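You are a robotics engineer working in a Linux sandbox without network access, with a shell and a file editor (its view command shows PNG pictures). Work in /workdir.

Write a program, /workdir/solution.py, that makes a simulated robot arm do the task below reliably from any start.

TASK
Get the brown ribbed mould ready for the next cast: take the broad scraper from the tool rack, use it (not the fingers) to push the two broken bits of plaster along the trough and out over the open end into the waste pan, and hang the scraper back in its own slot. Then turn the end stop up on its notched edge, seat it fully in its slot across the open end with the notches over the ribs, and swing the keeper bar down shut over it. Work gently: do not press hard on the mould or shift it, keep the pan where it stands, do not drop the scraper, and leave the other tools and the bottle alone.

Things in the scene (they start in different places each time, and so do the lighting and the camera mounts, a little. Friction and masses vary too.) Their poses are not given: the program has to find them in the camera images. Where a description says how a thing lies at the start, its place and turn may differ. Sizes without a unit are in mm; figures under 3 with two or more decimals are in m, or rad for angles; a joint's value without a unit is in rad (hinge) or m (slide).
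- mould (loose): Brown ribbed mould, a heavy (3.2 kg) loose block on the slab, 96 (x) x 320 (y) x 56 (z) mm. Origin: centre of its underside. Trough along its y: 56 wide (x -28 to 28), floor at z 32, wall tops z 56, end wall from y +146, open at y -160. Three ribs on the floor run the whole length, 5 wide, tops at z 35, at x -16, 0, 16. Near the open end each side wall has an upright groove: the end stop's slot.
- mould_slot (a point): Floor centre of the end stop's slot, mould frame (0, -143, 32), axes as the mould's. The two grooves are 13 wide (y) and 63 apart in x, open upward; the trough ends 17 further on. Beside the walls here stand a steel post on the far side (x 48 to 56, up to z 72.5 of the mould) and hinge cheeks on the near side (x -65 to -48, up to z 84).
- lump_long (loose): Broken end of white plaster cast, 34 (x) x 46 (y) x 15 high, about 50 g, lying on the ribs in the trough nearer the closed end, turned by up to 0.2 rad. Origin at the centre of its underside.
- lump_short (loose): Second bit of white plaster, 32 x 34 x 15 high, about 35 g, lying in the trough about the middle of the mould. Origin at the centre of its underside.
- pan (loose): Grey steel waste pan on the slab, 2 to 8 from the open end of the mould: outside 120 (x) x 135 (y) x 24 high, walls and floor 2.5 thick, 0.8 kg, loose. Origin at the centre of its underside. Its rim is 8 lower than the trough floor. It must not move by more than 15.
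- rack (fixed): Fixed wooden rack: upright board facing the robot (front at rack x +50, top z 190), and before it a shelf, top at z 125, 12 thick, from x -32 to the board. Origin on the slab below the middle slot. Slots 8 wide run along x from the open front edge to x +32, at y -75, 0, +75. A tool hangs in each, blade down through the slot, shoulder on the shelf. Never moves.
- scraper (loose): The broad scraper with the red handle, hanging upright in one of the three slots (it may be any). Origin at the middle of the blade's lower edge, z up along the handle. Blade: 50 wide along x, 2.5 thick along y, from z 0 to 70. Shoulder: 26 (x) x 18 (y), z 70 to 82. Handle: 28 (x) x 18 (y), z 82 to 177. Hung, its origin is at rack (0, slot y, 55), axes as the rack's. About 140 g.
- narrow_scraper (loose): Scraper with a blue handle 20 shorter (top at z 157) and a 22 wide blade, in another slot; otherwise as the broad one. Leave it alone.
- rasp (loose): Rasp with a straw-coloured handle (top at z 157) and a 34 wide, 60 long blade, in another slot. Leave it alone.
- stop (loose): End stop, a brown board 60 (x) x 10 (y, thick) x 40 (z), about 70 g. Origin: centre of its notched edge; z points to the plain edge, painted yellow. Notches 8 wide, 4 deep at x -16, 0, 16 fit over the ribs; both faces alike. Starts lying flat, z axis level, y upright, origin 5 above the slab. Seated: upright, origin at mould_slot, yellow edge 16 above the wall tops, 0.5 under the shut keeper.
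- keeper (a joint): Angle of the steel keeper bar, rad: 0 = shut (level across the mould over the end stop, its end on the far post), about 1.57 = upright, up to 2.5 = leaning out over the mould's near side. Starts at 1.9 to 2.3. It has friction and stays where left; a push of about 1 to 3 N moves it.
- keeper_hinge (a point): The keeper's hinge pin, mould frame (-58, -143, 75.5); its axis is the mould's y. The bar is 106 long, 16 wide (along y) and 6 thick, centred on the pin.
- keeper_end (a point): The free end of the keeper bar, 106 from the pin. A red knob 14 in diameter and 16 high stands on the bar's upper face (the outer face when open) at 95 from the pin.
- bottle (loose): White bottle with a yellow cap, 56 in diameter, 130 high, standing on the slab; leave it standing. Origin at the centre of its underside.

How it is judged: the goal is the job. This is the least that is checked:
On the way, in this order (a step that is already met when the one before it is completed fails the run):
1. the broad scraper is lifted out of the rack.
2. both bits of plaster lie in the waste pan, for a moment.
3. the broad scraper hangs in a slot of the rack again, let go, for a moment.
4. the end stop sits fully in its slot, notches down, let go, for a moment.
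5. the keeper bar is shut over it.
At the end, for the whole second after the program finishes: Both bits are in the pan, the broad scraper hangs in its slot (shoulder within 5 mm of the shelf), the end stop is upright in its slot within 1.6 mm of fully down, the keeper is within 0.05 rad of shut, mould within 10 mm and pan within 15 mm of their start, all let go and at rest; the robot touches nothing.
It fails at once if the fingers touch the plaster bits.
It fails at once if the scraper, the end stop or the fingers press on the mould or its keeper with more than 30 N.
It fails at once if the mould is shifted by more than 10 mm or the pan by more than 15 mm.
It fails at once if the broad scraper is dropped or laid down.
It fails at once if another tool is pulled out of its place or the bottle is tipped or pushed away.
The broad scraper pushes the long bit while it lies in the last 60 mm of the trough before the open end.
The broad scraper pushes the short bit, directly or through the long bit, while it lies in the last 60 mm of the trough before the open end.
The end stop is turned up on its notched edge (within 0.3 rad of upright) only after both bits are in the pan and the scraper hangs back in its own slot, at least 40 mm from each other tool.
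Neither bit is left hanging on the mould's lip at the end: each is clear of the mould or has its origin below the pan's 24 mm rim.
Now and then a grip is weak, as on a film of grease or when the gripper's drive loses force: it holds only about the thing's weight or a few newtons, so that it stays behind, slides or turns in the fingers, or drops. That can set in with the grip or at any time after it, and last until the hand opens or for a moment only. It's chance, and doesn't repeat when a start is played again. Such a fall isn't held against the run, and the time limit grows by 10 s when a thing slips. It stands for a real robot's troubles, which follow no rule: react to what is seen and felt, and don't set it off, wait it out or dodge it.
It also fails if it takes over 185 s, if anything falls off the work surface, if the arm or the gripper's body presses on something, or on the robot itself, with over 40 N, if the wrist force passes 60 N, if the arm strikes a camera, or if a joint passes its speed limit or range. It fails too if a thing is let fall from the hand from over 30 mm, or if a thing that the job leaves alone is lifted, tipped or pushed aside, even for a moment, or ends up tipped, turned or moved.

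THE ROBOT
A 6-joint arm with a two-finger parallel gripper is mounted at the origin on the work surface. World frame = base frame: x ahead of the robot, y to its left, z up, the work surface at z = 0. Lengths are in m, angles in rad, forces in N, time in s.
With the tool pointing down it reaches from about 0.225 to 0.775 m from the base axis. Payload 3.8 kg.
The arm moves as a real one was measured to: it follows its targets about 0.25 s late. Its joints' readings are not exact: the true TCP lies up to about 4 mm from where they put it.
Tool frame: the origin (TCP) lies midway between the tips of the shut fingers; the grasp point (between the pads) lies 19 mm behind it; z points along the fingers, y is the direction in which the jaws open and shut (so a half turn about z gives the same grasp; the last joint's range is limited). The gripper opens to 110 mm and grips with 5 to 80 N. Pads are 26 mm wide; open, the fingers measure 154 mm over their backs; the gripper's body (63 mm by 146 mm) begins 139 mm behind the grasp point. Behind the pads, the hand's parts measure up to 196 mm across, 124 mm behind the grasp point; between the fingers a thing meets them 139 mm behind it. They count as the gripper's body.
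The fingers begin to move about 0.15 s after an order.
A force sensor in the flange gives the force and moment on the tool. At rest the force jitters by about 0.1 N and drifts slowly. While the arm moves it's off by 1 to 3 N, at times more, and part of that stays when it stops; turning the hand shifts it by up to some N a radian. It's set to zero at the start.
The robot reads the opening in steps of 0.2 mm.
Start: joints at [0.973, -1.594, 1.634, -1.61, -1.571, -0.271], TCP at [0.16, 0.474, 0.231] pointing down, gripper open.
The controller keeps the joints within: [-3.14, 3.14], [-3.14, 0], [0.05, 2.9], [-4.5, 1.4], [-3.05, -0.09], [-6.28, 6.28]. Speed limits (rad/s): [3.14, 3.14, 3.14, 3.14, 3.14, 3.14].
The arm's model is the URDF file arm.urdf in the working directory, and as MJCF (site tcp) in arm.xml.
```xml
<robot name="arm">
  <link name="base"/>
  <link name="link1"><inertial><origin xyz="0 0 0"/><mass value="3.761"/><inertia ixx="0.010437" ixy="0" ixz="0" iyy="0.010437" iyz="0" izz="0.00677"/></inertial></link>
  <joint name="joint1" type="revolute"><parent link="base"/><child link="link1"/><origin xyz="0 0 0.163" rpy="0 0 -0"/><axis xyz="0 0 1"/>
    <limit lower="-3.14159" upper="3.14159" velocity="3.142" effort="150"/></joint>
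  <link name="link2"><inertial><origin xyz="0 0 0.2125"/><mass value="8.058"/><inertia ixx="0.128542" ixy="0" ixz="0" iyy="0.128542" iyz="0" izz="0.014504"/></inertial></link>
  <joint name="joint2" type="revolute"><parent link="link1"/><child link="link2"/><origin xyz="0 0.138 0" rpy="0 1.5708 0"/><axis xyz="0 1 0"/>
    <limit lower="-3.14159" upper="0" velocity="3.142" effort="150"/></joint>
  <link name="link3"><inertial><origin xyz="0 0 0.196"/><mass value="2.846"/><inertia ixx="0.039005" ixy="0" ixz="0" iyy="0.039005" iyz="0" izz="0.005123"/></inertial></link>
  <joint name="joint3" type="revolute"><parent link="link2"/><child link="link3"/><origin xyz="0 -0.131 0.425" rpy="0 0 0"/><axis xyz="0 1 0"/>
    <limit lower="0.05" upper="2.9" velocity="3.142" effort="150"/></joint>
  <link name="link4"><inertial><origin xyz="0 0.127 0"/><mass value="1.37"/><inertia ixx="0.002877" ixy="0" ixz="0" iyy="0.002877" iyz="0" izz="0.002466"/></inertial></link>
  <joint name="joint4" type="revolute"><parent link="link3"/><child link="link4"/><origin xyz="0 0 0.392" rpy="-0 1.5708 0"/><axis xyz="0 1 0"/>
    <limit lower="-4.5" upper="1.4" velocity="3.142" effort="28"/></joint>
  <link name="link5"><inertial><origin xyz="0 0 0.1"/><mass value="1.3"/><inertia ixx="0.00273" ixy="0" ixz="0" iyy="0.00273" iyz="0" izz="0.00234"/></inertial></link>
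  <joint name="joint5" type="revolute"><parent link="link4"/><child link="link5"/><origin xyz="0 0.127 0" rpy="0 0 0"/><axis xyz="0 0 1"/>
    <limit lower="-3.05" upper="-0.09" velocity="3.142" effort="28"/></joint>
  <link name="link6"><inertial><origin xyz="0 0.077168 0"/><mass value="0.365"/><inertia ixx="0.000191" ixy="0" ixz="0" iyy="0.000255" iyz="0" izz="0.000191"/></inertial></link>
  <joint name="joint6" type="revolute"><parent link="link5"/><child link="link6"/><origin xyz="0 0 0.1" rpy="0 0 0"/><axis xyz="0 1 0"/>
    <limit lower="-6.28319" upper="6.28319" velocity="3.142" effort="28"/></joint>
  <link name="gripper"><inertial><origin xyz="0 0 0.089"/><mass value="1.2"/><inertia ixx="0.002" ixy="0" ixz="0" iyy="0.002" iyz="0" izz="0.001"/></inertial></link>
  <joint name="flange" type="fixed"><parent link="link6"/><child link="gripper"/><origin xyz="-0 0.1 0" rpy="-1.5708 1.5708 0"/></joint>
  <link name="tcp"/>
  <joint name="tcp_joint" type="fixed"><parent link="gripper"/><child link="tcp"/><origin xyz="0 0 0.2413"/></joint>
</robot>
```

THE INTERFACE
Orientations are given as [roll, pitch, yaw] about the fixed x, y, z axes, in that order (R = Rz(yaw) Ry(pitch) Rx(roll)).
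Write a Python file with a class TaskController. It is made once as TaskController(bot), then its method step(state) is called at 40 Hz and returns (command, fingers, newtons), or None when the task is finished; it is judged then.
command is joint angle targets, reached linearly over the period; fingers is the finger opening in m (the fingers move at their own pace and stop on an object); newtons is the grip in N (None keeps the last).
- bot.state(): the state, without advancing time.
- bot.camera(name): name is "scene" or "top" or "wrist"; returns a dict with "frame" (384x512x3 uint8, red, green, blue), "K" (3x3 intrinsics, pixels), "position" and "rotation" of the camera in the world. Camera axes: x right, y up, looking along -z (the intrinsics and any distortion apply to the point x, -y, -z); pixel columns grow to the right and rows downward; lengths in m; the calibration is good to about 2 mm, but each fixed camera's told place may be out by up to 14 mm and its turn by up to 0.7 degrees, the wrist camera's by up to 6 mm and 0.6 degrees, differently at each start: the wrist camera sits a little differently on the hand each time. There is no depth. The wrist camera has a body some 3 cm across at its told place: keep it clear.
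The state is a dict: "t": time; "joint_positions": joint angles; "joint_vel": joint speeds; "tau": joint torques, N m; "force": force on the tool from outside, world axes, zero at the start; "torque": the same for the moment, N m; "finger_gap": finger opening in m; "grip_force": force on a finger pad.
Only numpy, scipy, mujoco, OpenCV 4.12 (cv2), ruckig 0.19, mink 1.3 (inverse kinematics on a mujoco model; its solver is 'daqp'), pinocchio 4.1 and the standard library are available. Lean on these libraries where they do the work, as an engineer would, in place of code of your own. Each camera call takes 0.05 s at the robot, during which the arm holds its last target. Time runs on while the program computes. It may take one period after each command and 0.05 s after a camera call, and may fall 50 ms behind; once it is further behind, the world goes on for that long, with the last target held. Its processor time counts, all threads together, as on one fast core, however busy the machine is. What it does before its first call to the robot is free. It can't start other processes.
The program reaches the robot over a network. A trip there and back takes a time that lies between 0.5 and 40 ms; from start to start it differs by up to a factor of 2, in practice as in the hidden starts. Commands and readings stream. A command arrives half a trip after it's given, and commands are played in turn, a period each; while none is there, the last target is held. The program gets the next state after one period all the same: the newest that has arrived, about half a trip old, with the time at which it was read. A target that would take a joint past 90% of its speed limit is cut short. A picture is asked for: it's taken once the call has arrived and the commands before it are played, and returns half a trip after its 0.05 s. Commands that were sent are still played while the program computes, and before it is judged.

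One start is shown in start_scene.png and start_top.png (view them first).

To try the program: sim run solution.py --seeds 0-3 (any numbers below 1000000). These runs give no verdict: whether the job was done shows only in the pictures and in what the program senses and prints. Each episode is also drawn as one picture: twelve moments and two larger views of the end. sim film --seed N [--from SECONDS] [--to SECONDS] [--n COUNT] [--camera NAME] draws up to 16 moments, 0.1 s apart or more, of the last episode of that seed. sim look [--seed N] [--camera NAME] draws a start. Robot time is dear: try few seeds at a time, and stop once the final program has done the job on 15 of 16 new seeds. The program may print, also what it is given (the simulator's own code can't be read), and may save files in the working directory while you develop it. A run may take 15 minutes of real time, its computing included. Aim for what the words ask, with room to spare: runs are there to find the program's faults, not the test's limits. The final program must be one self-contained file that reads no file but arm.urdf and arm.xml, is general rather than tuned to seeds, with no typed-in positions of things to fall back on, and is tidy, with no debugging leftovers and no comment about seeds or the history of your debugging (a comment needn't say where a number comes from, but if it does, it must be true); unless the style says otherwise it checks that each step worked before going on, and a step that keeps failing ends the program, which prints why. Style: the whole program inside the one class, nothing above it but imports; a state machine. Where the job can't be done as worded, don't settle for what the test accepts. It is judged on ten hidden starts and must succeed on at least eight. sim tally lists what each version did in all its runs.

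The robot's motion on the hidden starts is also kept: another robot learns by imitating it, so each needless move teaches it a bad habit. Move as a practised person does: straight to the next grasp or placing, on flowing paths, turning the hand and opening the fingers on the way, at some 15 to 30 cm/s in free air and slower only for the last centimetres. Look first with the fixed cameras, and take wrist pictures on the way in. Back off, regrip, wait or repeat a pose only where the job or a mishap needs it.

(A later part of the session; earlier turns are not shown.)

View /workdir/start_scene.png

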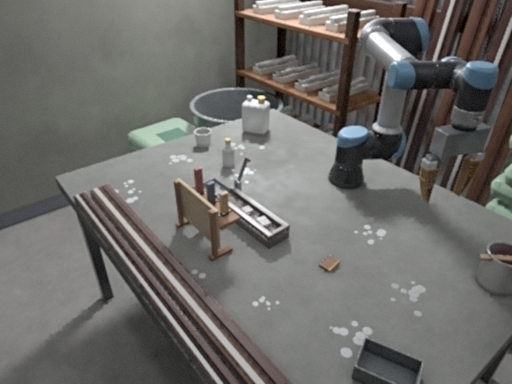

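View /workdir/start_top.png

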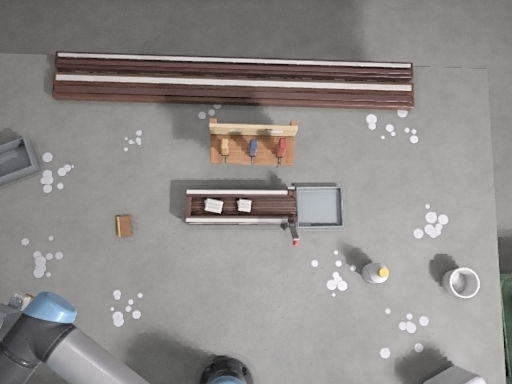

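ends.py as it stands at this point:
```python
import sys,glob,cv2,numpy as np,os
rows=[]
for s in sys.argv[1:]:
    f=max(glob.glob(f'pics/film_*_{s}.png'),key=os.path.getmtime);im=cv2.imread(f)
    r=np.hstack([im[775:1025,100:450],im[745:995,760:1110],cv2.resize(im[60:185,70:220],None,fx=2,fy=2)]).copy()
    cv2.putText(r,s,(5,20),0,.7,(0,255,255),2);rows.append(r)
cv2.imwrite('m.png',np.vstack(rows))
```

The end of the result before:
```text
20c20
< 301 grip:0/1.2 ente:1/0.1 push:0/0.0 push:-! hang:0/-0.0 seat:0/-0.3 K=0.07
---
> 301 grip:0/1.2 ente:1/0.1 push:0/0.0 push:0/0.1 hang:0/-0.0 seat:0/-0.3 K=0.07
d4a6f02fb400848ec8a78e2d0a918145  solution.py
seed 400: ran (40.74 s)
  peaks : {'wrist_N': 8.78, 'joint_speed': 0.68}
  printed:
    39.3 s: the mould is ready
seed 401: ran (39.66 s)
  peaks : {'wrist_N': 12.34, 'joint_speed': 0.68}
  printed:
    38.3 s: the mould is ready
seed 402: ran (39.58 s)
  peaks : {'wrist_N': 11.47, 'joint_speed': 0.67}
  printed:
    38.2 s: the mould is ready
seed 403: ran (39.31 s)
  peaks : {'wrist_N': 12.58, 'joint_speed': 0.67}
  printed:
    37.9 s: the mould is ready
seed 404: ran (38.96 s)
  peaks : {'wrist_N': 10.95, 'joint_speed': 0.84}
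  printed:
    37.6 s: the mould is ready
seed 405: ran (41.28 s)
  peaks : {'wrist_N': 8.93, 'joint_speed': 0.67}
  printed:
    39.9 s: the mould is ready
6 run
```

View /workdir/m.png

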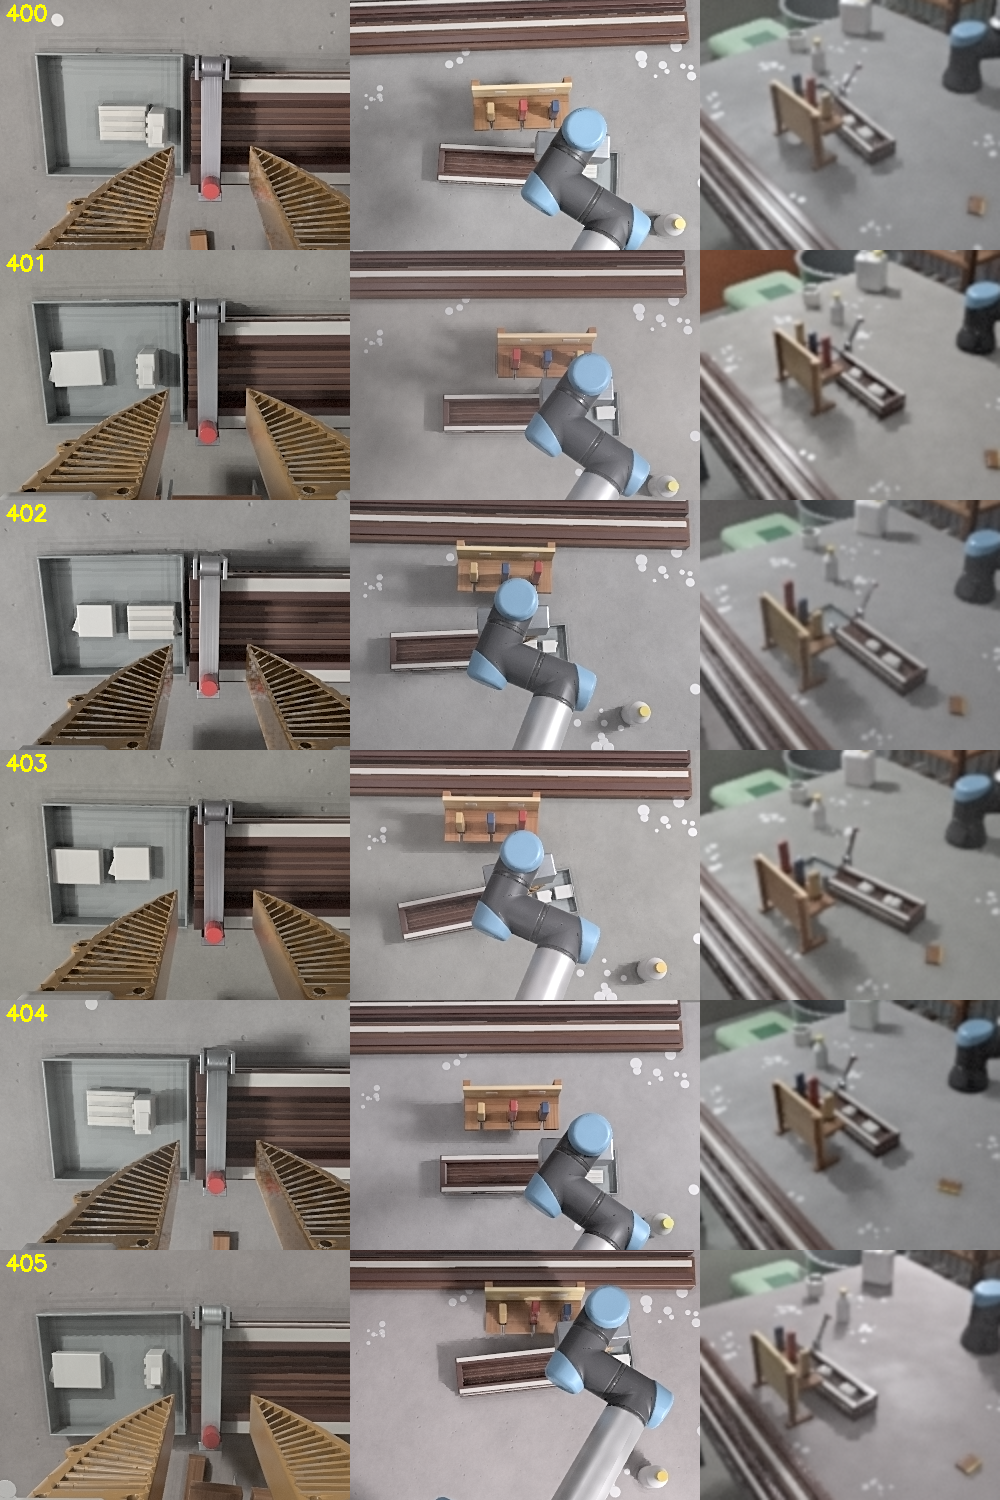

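```bash
cd /workdir && sim run solution.py --seeds 406-410 2>&1 | grep -v -e leak -e nanobind -e drawn | sed 's/(forces smoothed.*limit)//' | tee final5.txt; python ends.py 406 407 408 409 410
```

View /workdir/m.png

```text
seed 406: ran (39.78 s)
  peaks : {'wrist_N': 11.48, 'joint_speed': 0.67}
  printed:
    38.4 s: the mould is ready
seed 407: ran (38.92 s)
  peaks : {'wrist_N': 11.93, 'joint_speed': 0.64}
  printed:
    37.5 s: the mould is ready
seed 408: ran (39.74 s)
  peaks : {'wrist_N': 7.83, 'joint_speed': 0.66}
  printed:
    38.4 s: the mould is ready
seed 409: ran (38.55 s)
  peaks : {'wrist_N': 11.61, 'joint_speed': 0.67}
  printed:
    37.1 s: the mould is ready
seed 410: ran (38.96 s)
  peaks : {'wrist_N': 10.11, 'joint_speed': 0.66}
  printed:
    37.6 s: the mould is ready
5 run
```

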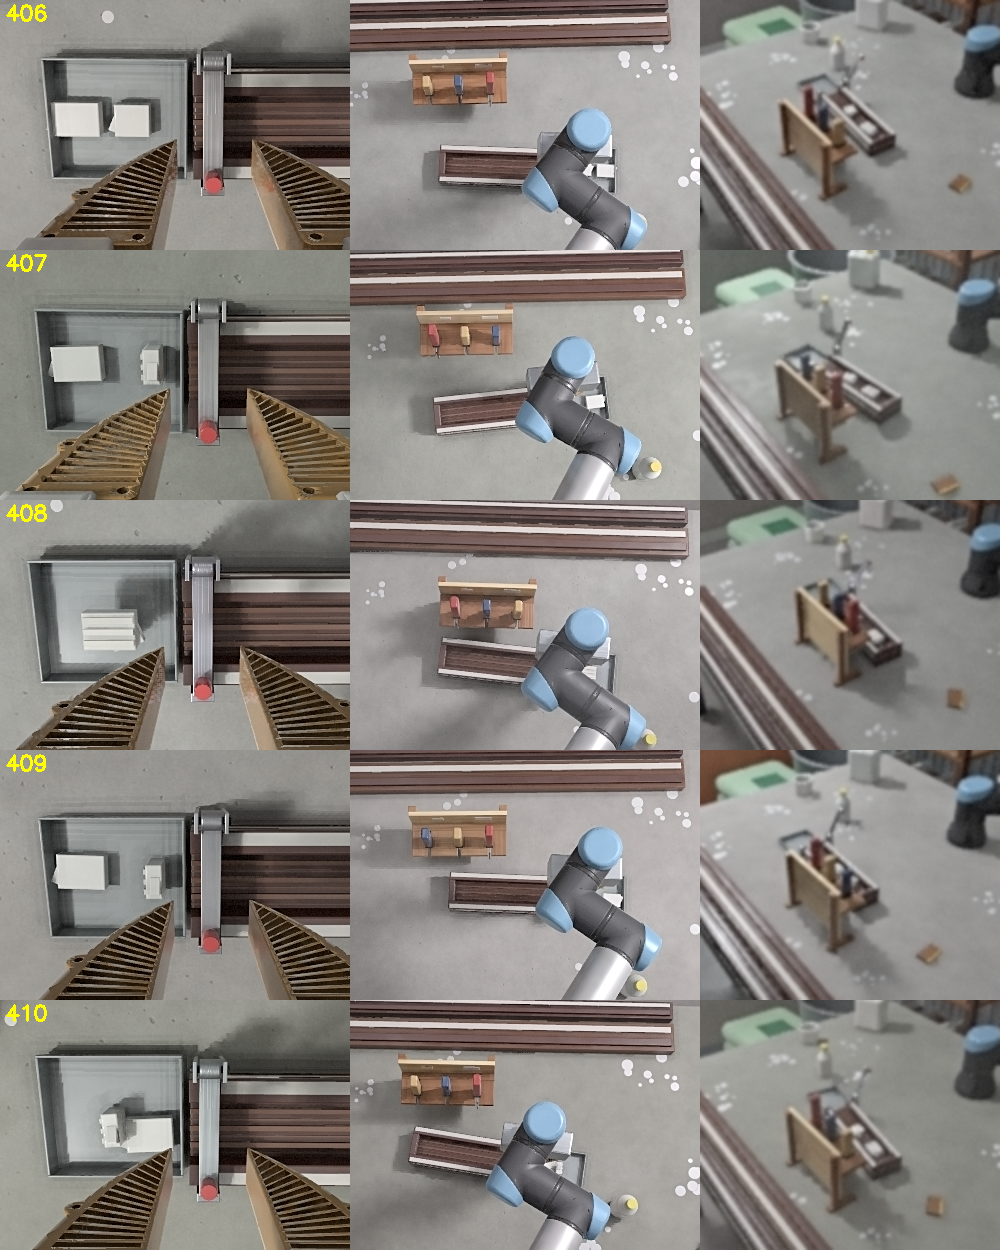

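```bash
cd /workdir && for s in 408 410; do f=$(sim film --seed $s --from 9.9 --to 11.6 --n 12 --camera wrist 2>&1 | tail -1 | sed 's/picture: //'); cp $f p$s.png; done; python - <<'P'
import cv2,numpy as np
o=[]
for s in(408,410):
    im=cv2.imread(f'p{s}.png');w=im.shape[1]//4;h=w*3//4
    t=[cv2.resize(im[r*h+h//4:r*h+h*5//8,c*w+w//4:c*w+w*3//4],(375,210),interpolation=cv2.INTER_CUBIC) for r in range(3) for c in range(4)]
    o+=[np.hstack(t[i:i+4]) for i in(0,4,8)]
cv2.imwrite('m2.png',np.vstack(o))
P
sim run solution.py --seeds 411-415 2>&1 | grep -v -e leak -e nanobind -e drawn | sed 's/(forces smoothed.*limit)//' | tee final6.txt; python ends.py 411 412 413 414 415
```

View /workdir/m2.png

View /workdir/m.png

```text
seed 411: ran (50.93 s)
  peaks : {'wrist_N': 9.47, 'joint_speed': 0.65}
  printed:
    29.2 s: the end stop does not go down its slot; trying again
    30.5 s: the end stop does not go down its slot; trying again
    49.5 s: the mould is ready
seed 412: ran (38.39 s)
  peaks : {'wrist_N': 11.88, 'joint_speed': 0.66}
  printed:
    37.0 s: the mould is ready
seed 413: ran (54.03 s)
  peaks : {'wrist_N': 9.9, 'joint_speed': 0.69}
  printed:
    31.1 s: the end stop does not go down its slot; trying again
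    32.4 s: the end stop does not go down its slot; trying again
    52.6 s: the mould is ready
seed 414: ran (40.58 s)
  peaks : {'wrist_N': 9.98, 'joint_speed': 0.69}
  printed:
    39.2 s: the mould is ready
seed 415: ran (39.72 s)
  peaks : {'wrist_N': 14.12, 'joint_speed': 0.68}
  printed:
    38.3 s: the mould is ready
5 run
```

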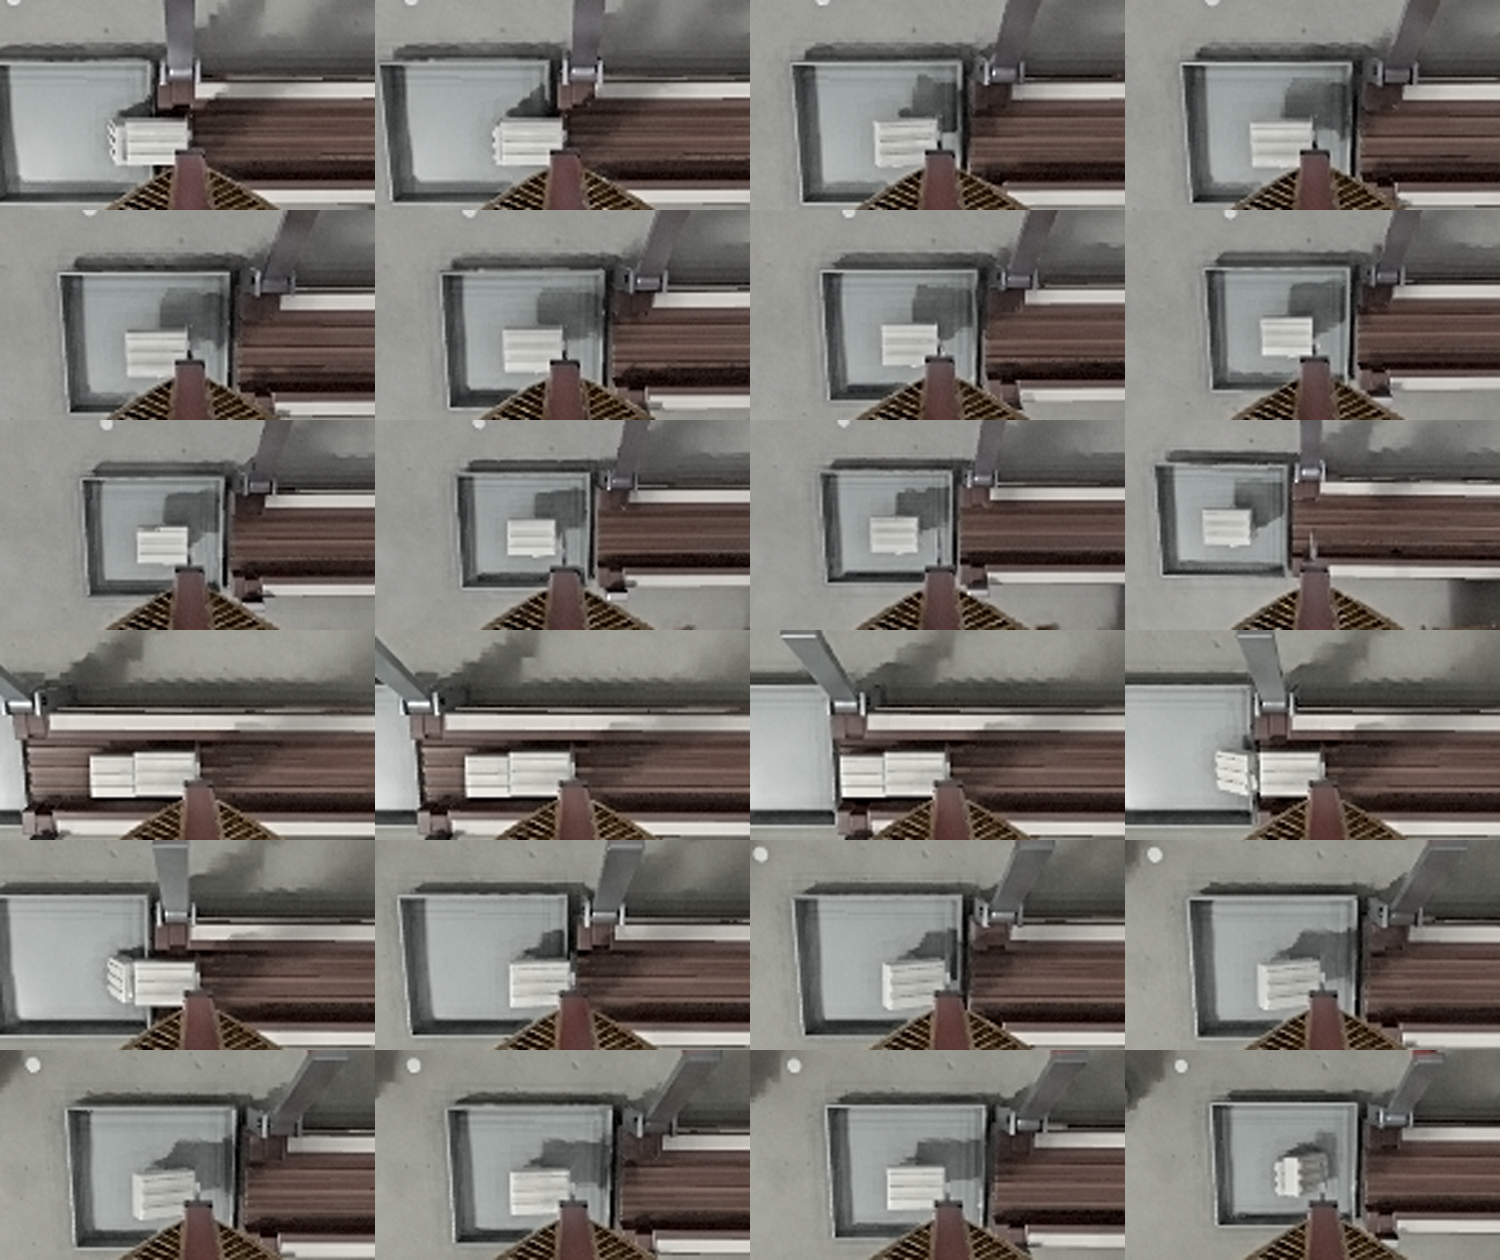

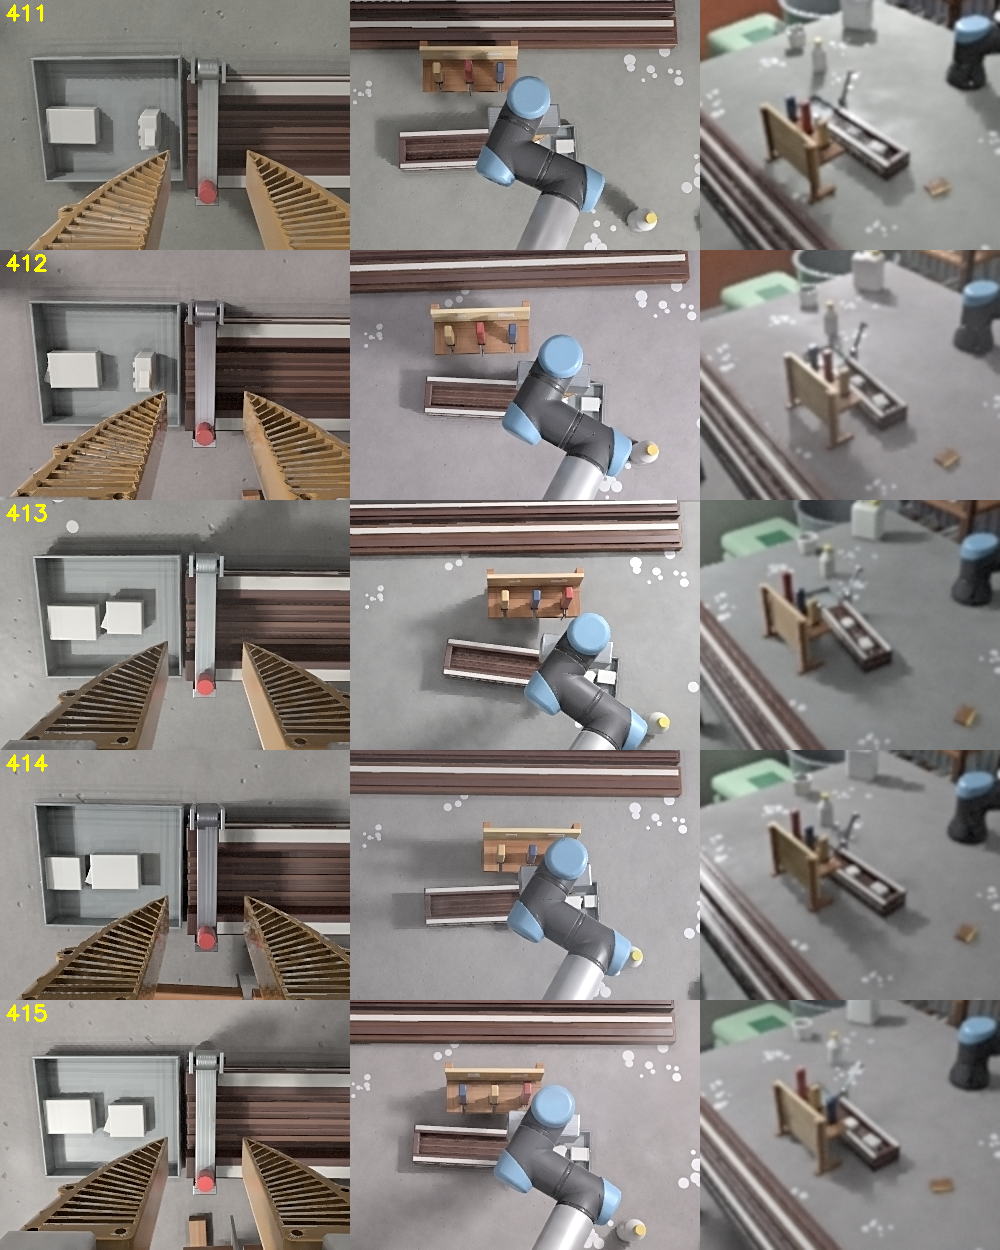

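```bash
cd /workdir && f=$(sim film --seed 411 --from 24.5 --to 30.5 --n 8 --camera wrist 2>&1 | tail -1 | sed 's/picture: //'); cp $f p411.png; f=$(sim film --seed 413 --from 26.4 --to 32.4 --n 8 --camera wrist 2>&1 | tail -1 | sed 's/picture: //'); cp $f p413.png; python -c "
import cv2,numpy as np
cv2.imwrite('m.png',cv2.resize(np.vstack([cv2.imread(f'p{s}.png') for s in (411,413)]),None,fx=1.6,fy=1.6,interpolation=cv2.INTER_CUBIC))"; md5sum solution.py; sim tally | tail -25; grep -n -i -E 'seed|debug|pickle|open\(|print\(' solution.py; grep -n -E '^[^ ]' solution.py | tail -4
```

View /workdir/m.png

```text
d4a6f02fb400848ec8a78e2d0a918145  solution.py
versions 1-14: 113 runs
version 15, dev.py: 1 runs, on seeds 20; peak wrist force 18 N, highest fall 27 mm, largest shift of a thing to be left alone 0 mm
version 16, dev.py: 2 runs, on seeds 21-22; peak wrist force 16 N, highest fall 17 mm, largest shift of a thing to be left alone 0 mm
version 17, dev.py: 1 runs, on seeds 23; peak wrist force 10 N, highest fall 6 mm, largest shift of a thing to be left alone 0 mm
version 18, dev.py: 1 runs, on seeds 24; peak wrist force 17 N, highest fall 11 mm, largest shift of a thing to be left alone 0 mm
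version 19, dev.py: 4 runs, on seeds 24-27; peak wrist force 12 N, highest fall 10 mm, largest shift of a thing to be left alone 0 mm
version 20, solution.py: 8 runs, on seeds 100-107; peak wrist force 61 N, highest fall 9 mm, largest shift of a thing to be left alone 44 mm
version 21, dev.py: 1 runs, on seeds 101; peak wrist force 61 N, highest fall 6 mm, largest shift of a thing to be left alone 44 mm
version 22, solution.py: 12 runs, on seeds 100-101,200-209; peak wrist force 12 N, highest fall 38 mm, largest shift of a thing to be left alone 9 mm
version 23, dev.py: 1 runs, on seeds 207; peak wrist force 10 N, highest fall 38 mm, largest shift of a thing to be left alone 9 mm
version 24, solution.py: 6 runs, on seeds 207,300-304; peak wrist force 12 N, highest fall 8 mm, largest shift of a thing to be left alone 0 mm
version 25, dev.py: 1 runs, on seeds 301; peak wrist force 11 N, highest fall 8 mm, largest shift of a thing to be left alone 0 mm
version 26, solution.py as it stands: 16 runs, on seeds 400-415; peak wrist force 14 N, highest fall 10 mm, largest shift of a thing to be left alone 0 mm
147:        print(f"{self.state['t']:.1f} s: {why}; trying again")
151:        print(f"{self.state['t']:.1f} s: giving up: {why}")
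554:        print(f"{self.state['t']:.1f} s: the mould is ready")
11:from scipy.ndimage import gaussian_filter1d, grey_closing, grey_opening
12:from scipy.optimize import least_squares
13:from scipy.spatial.transform import Rotation
16:class TaskController:
```

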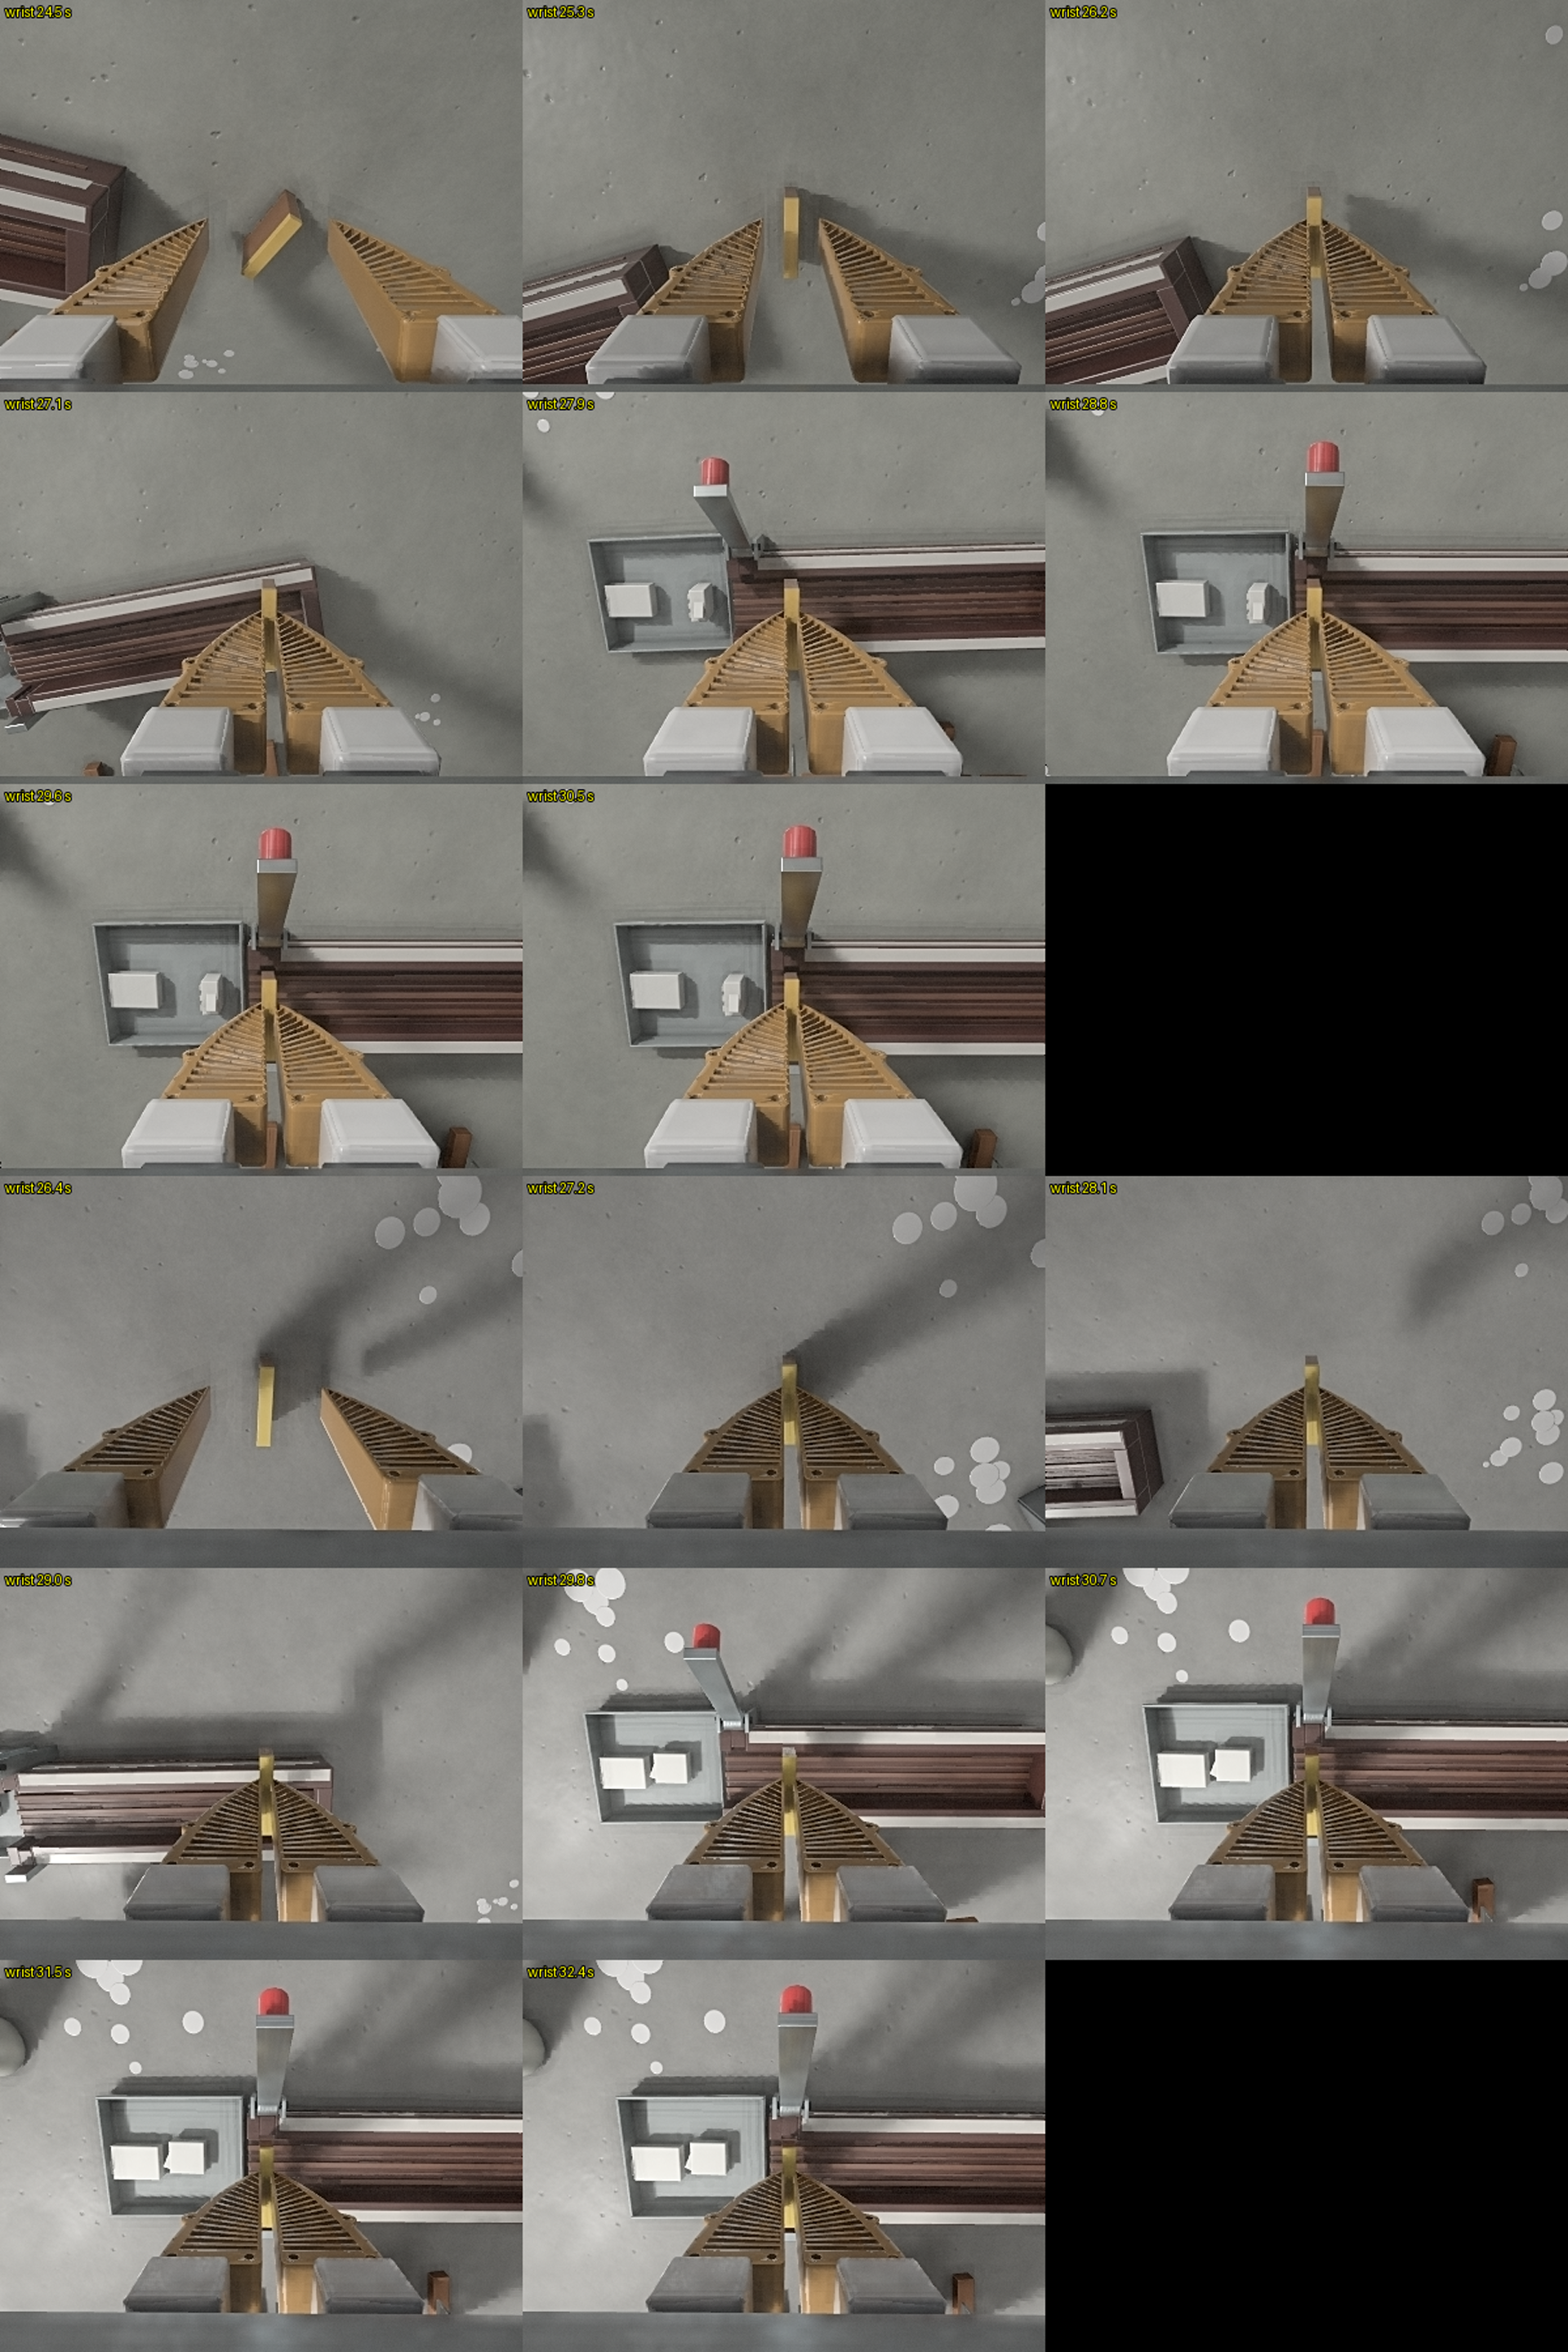

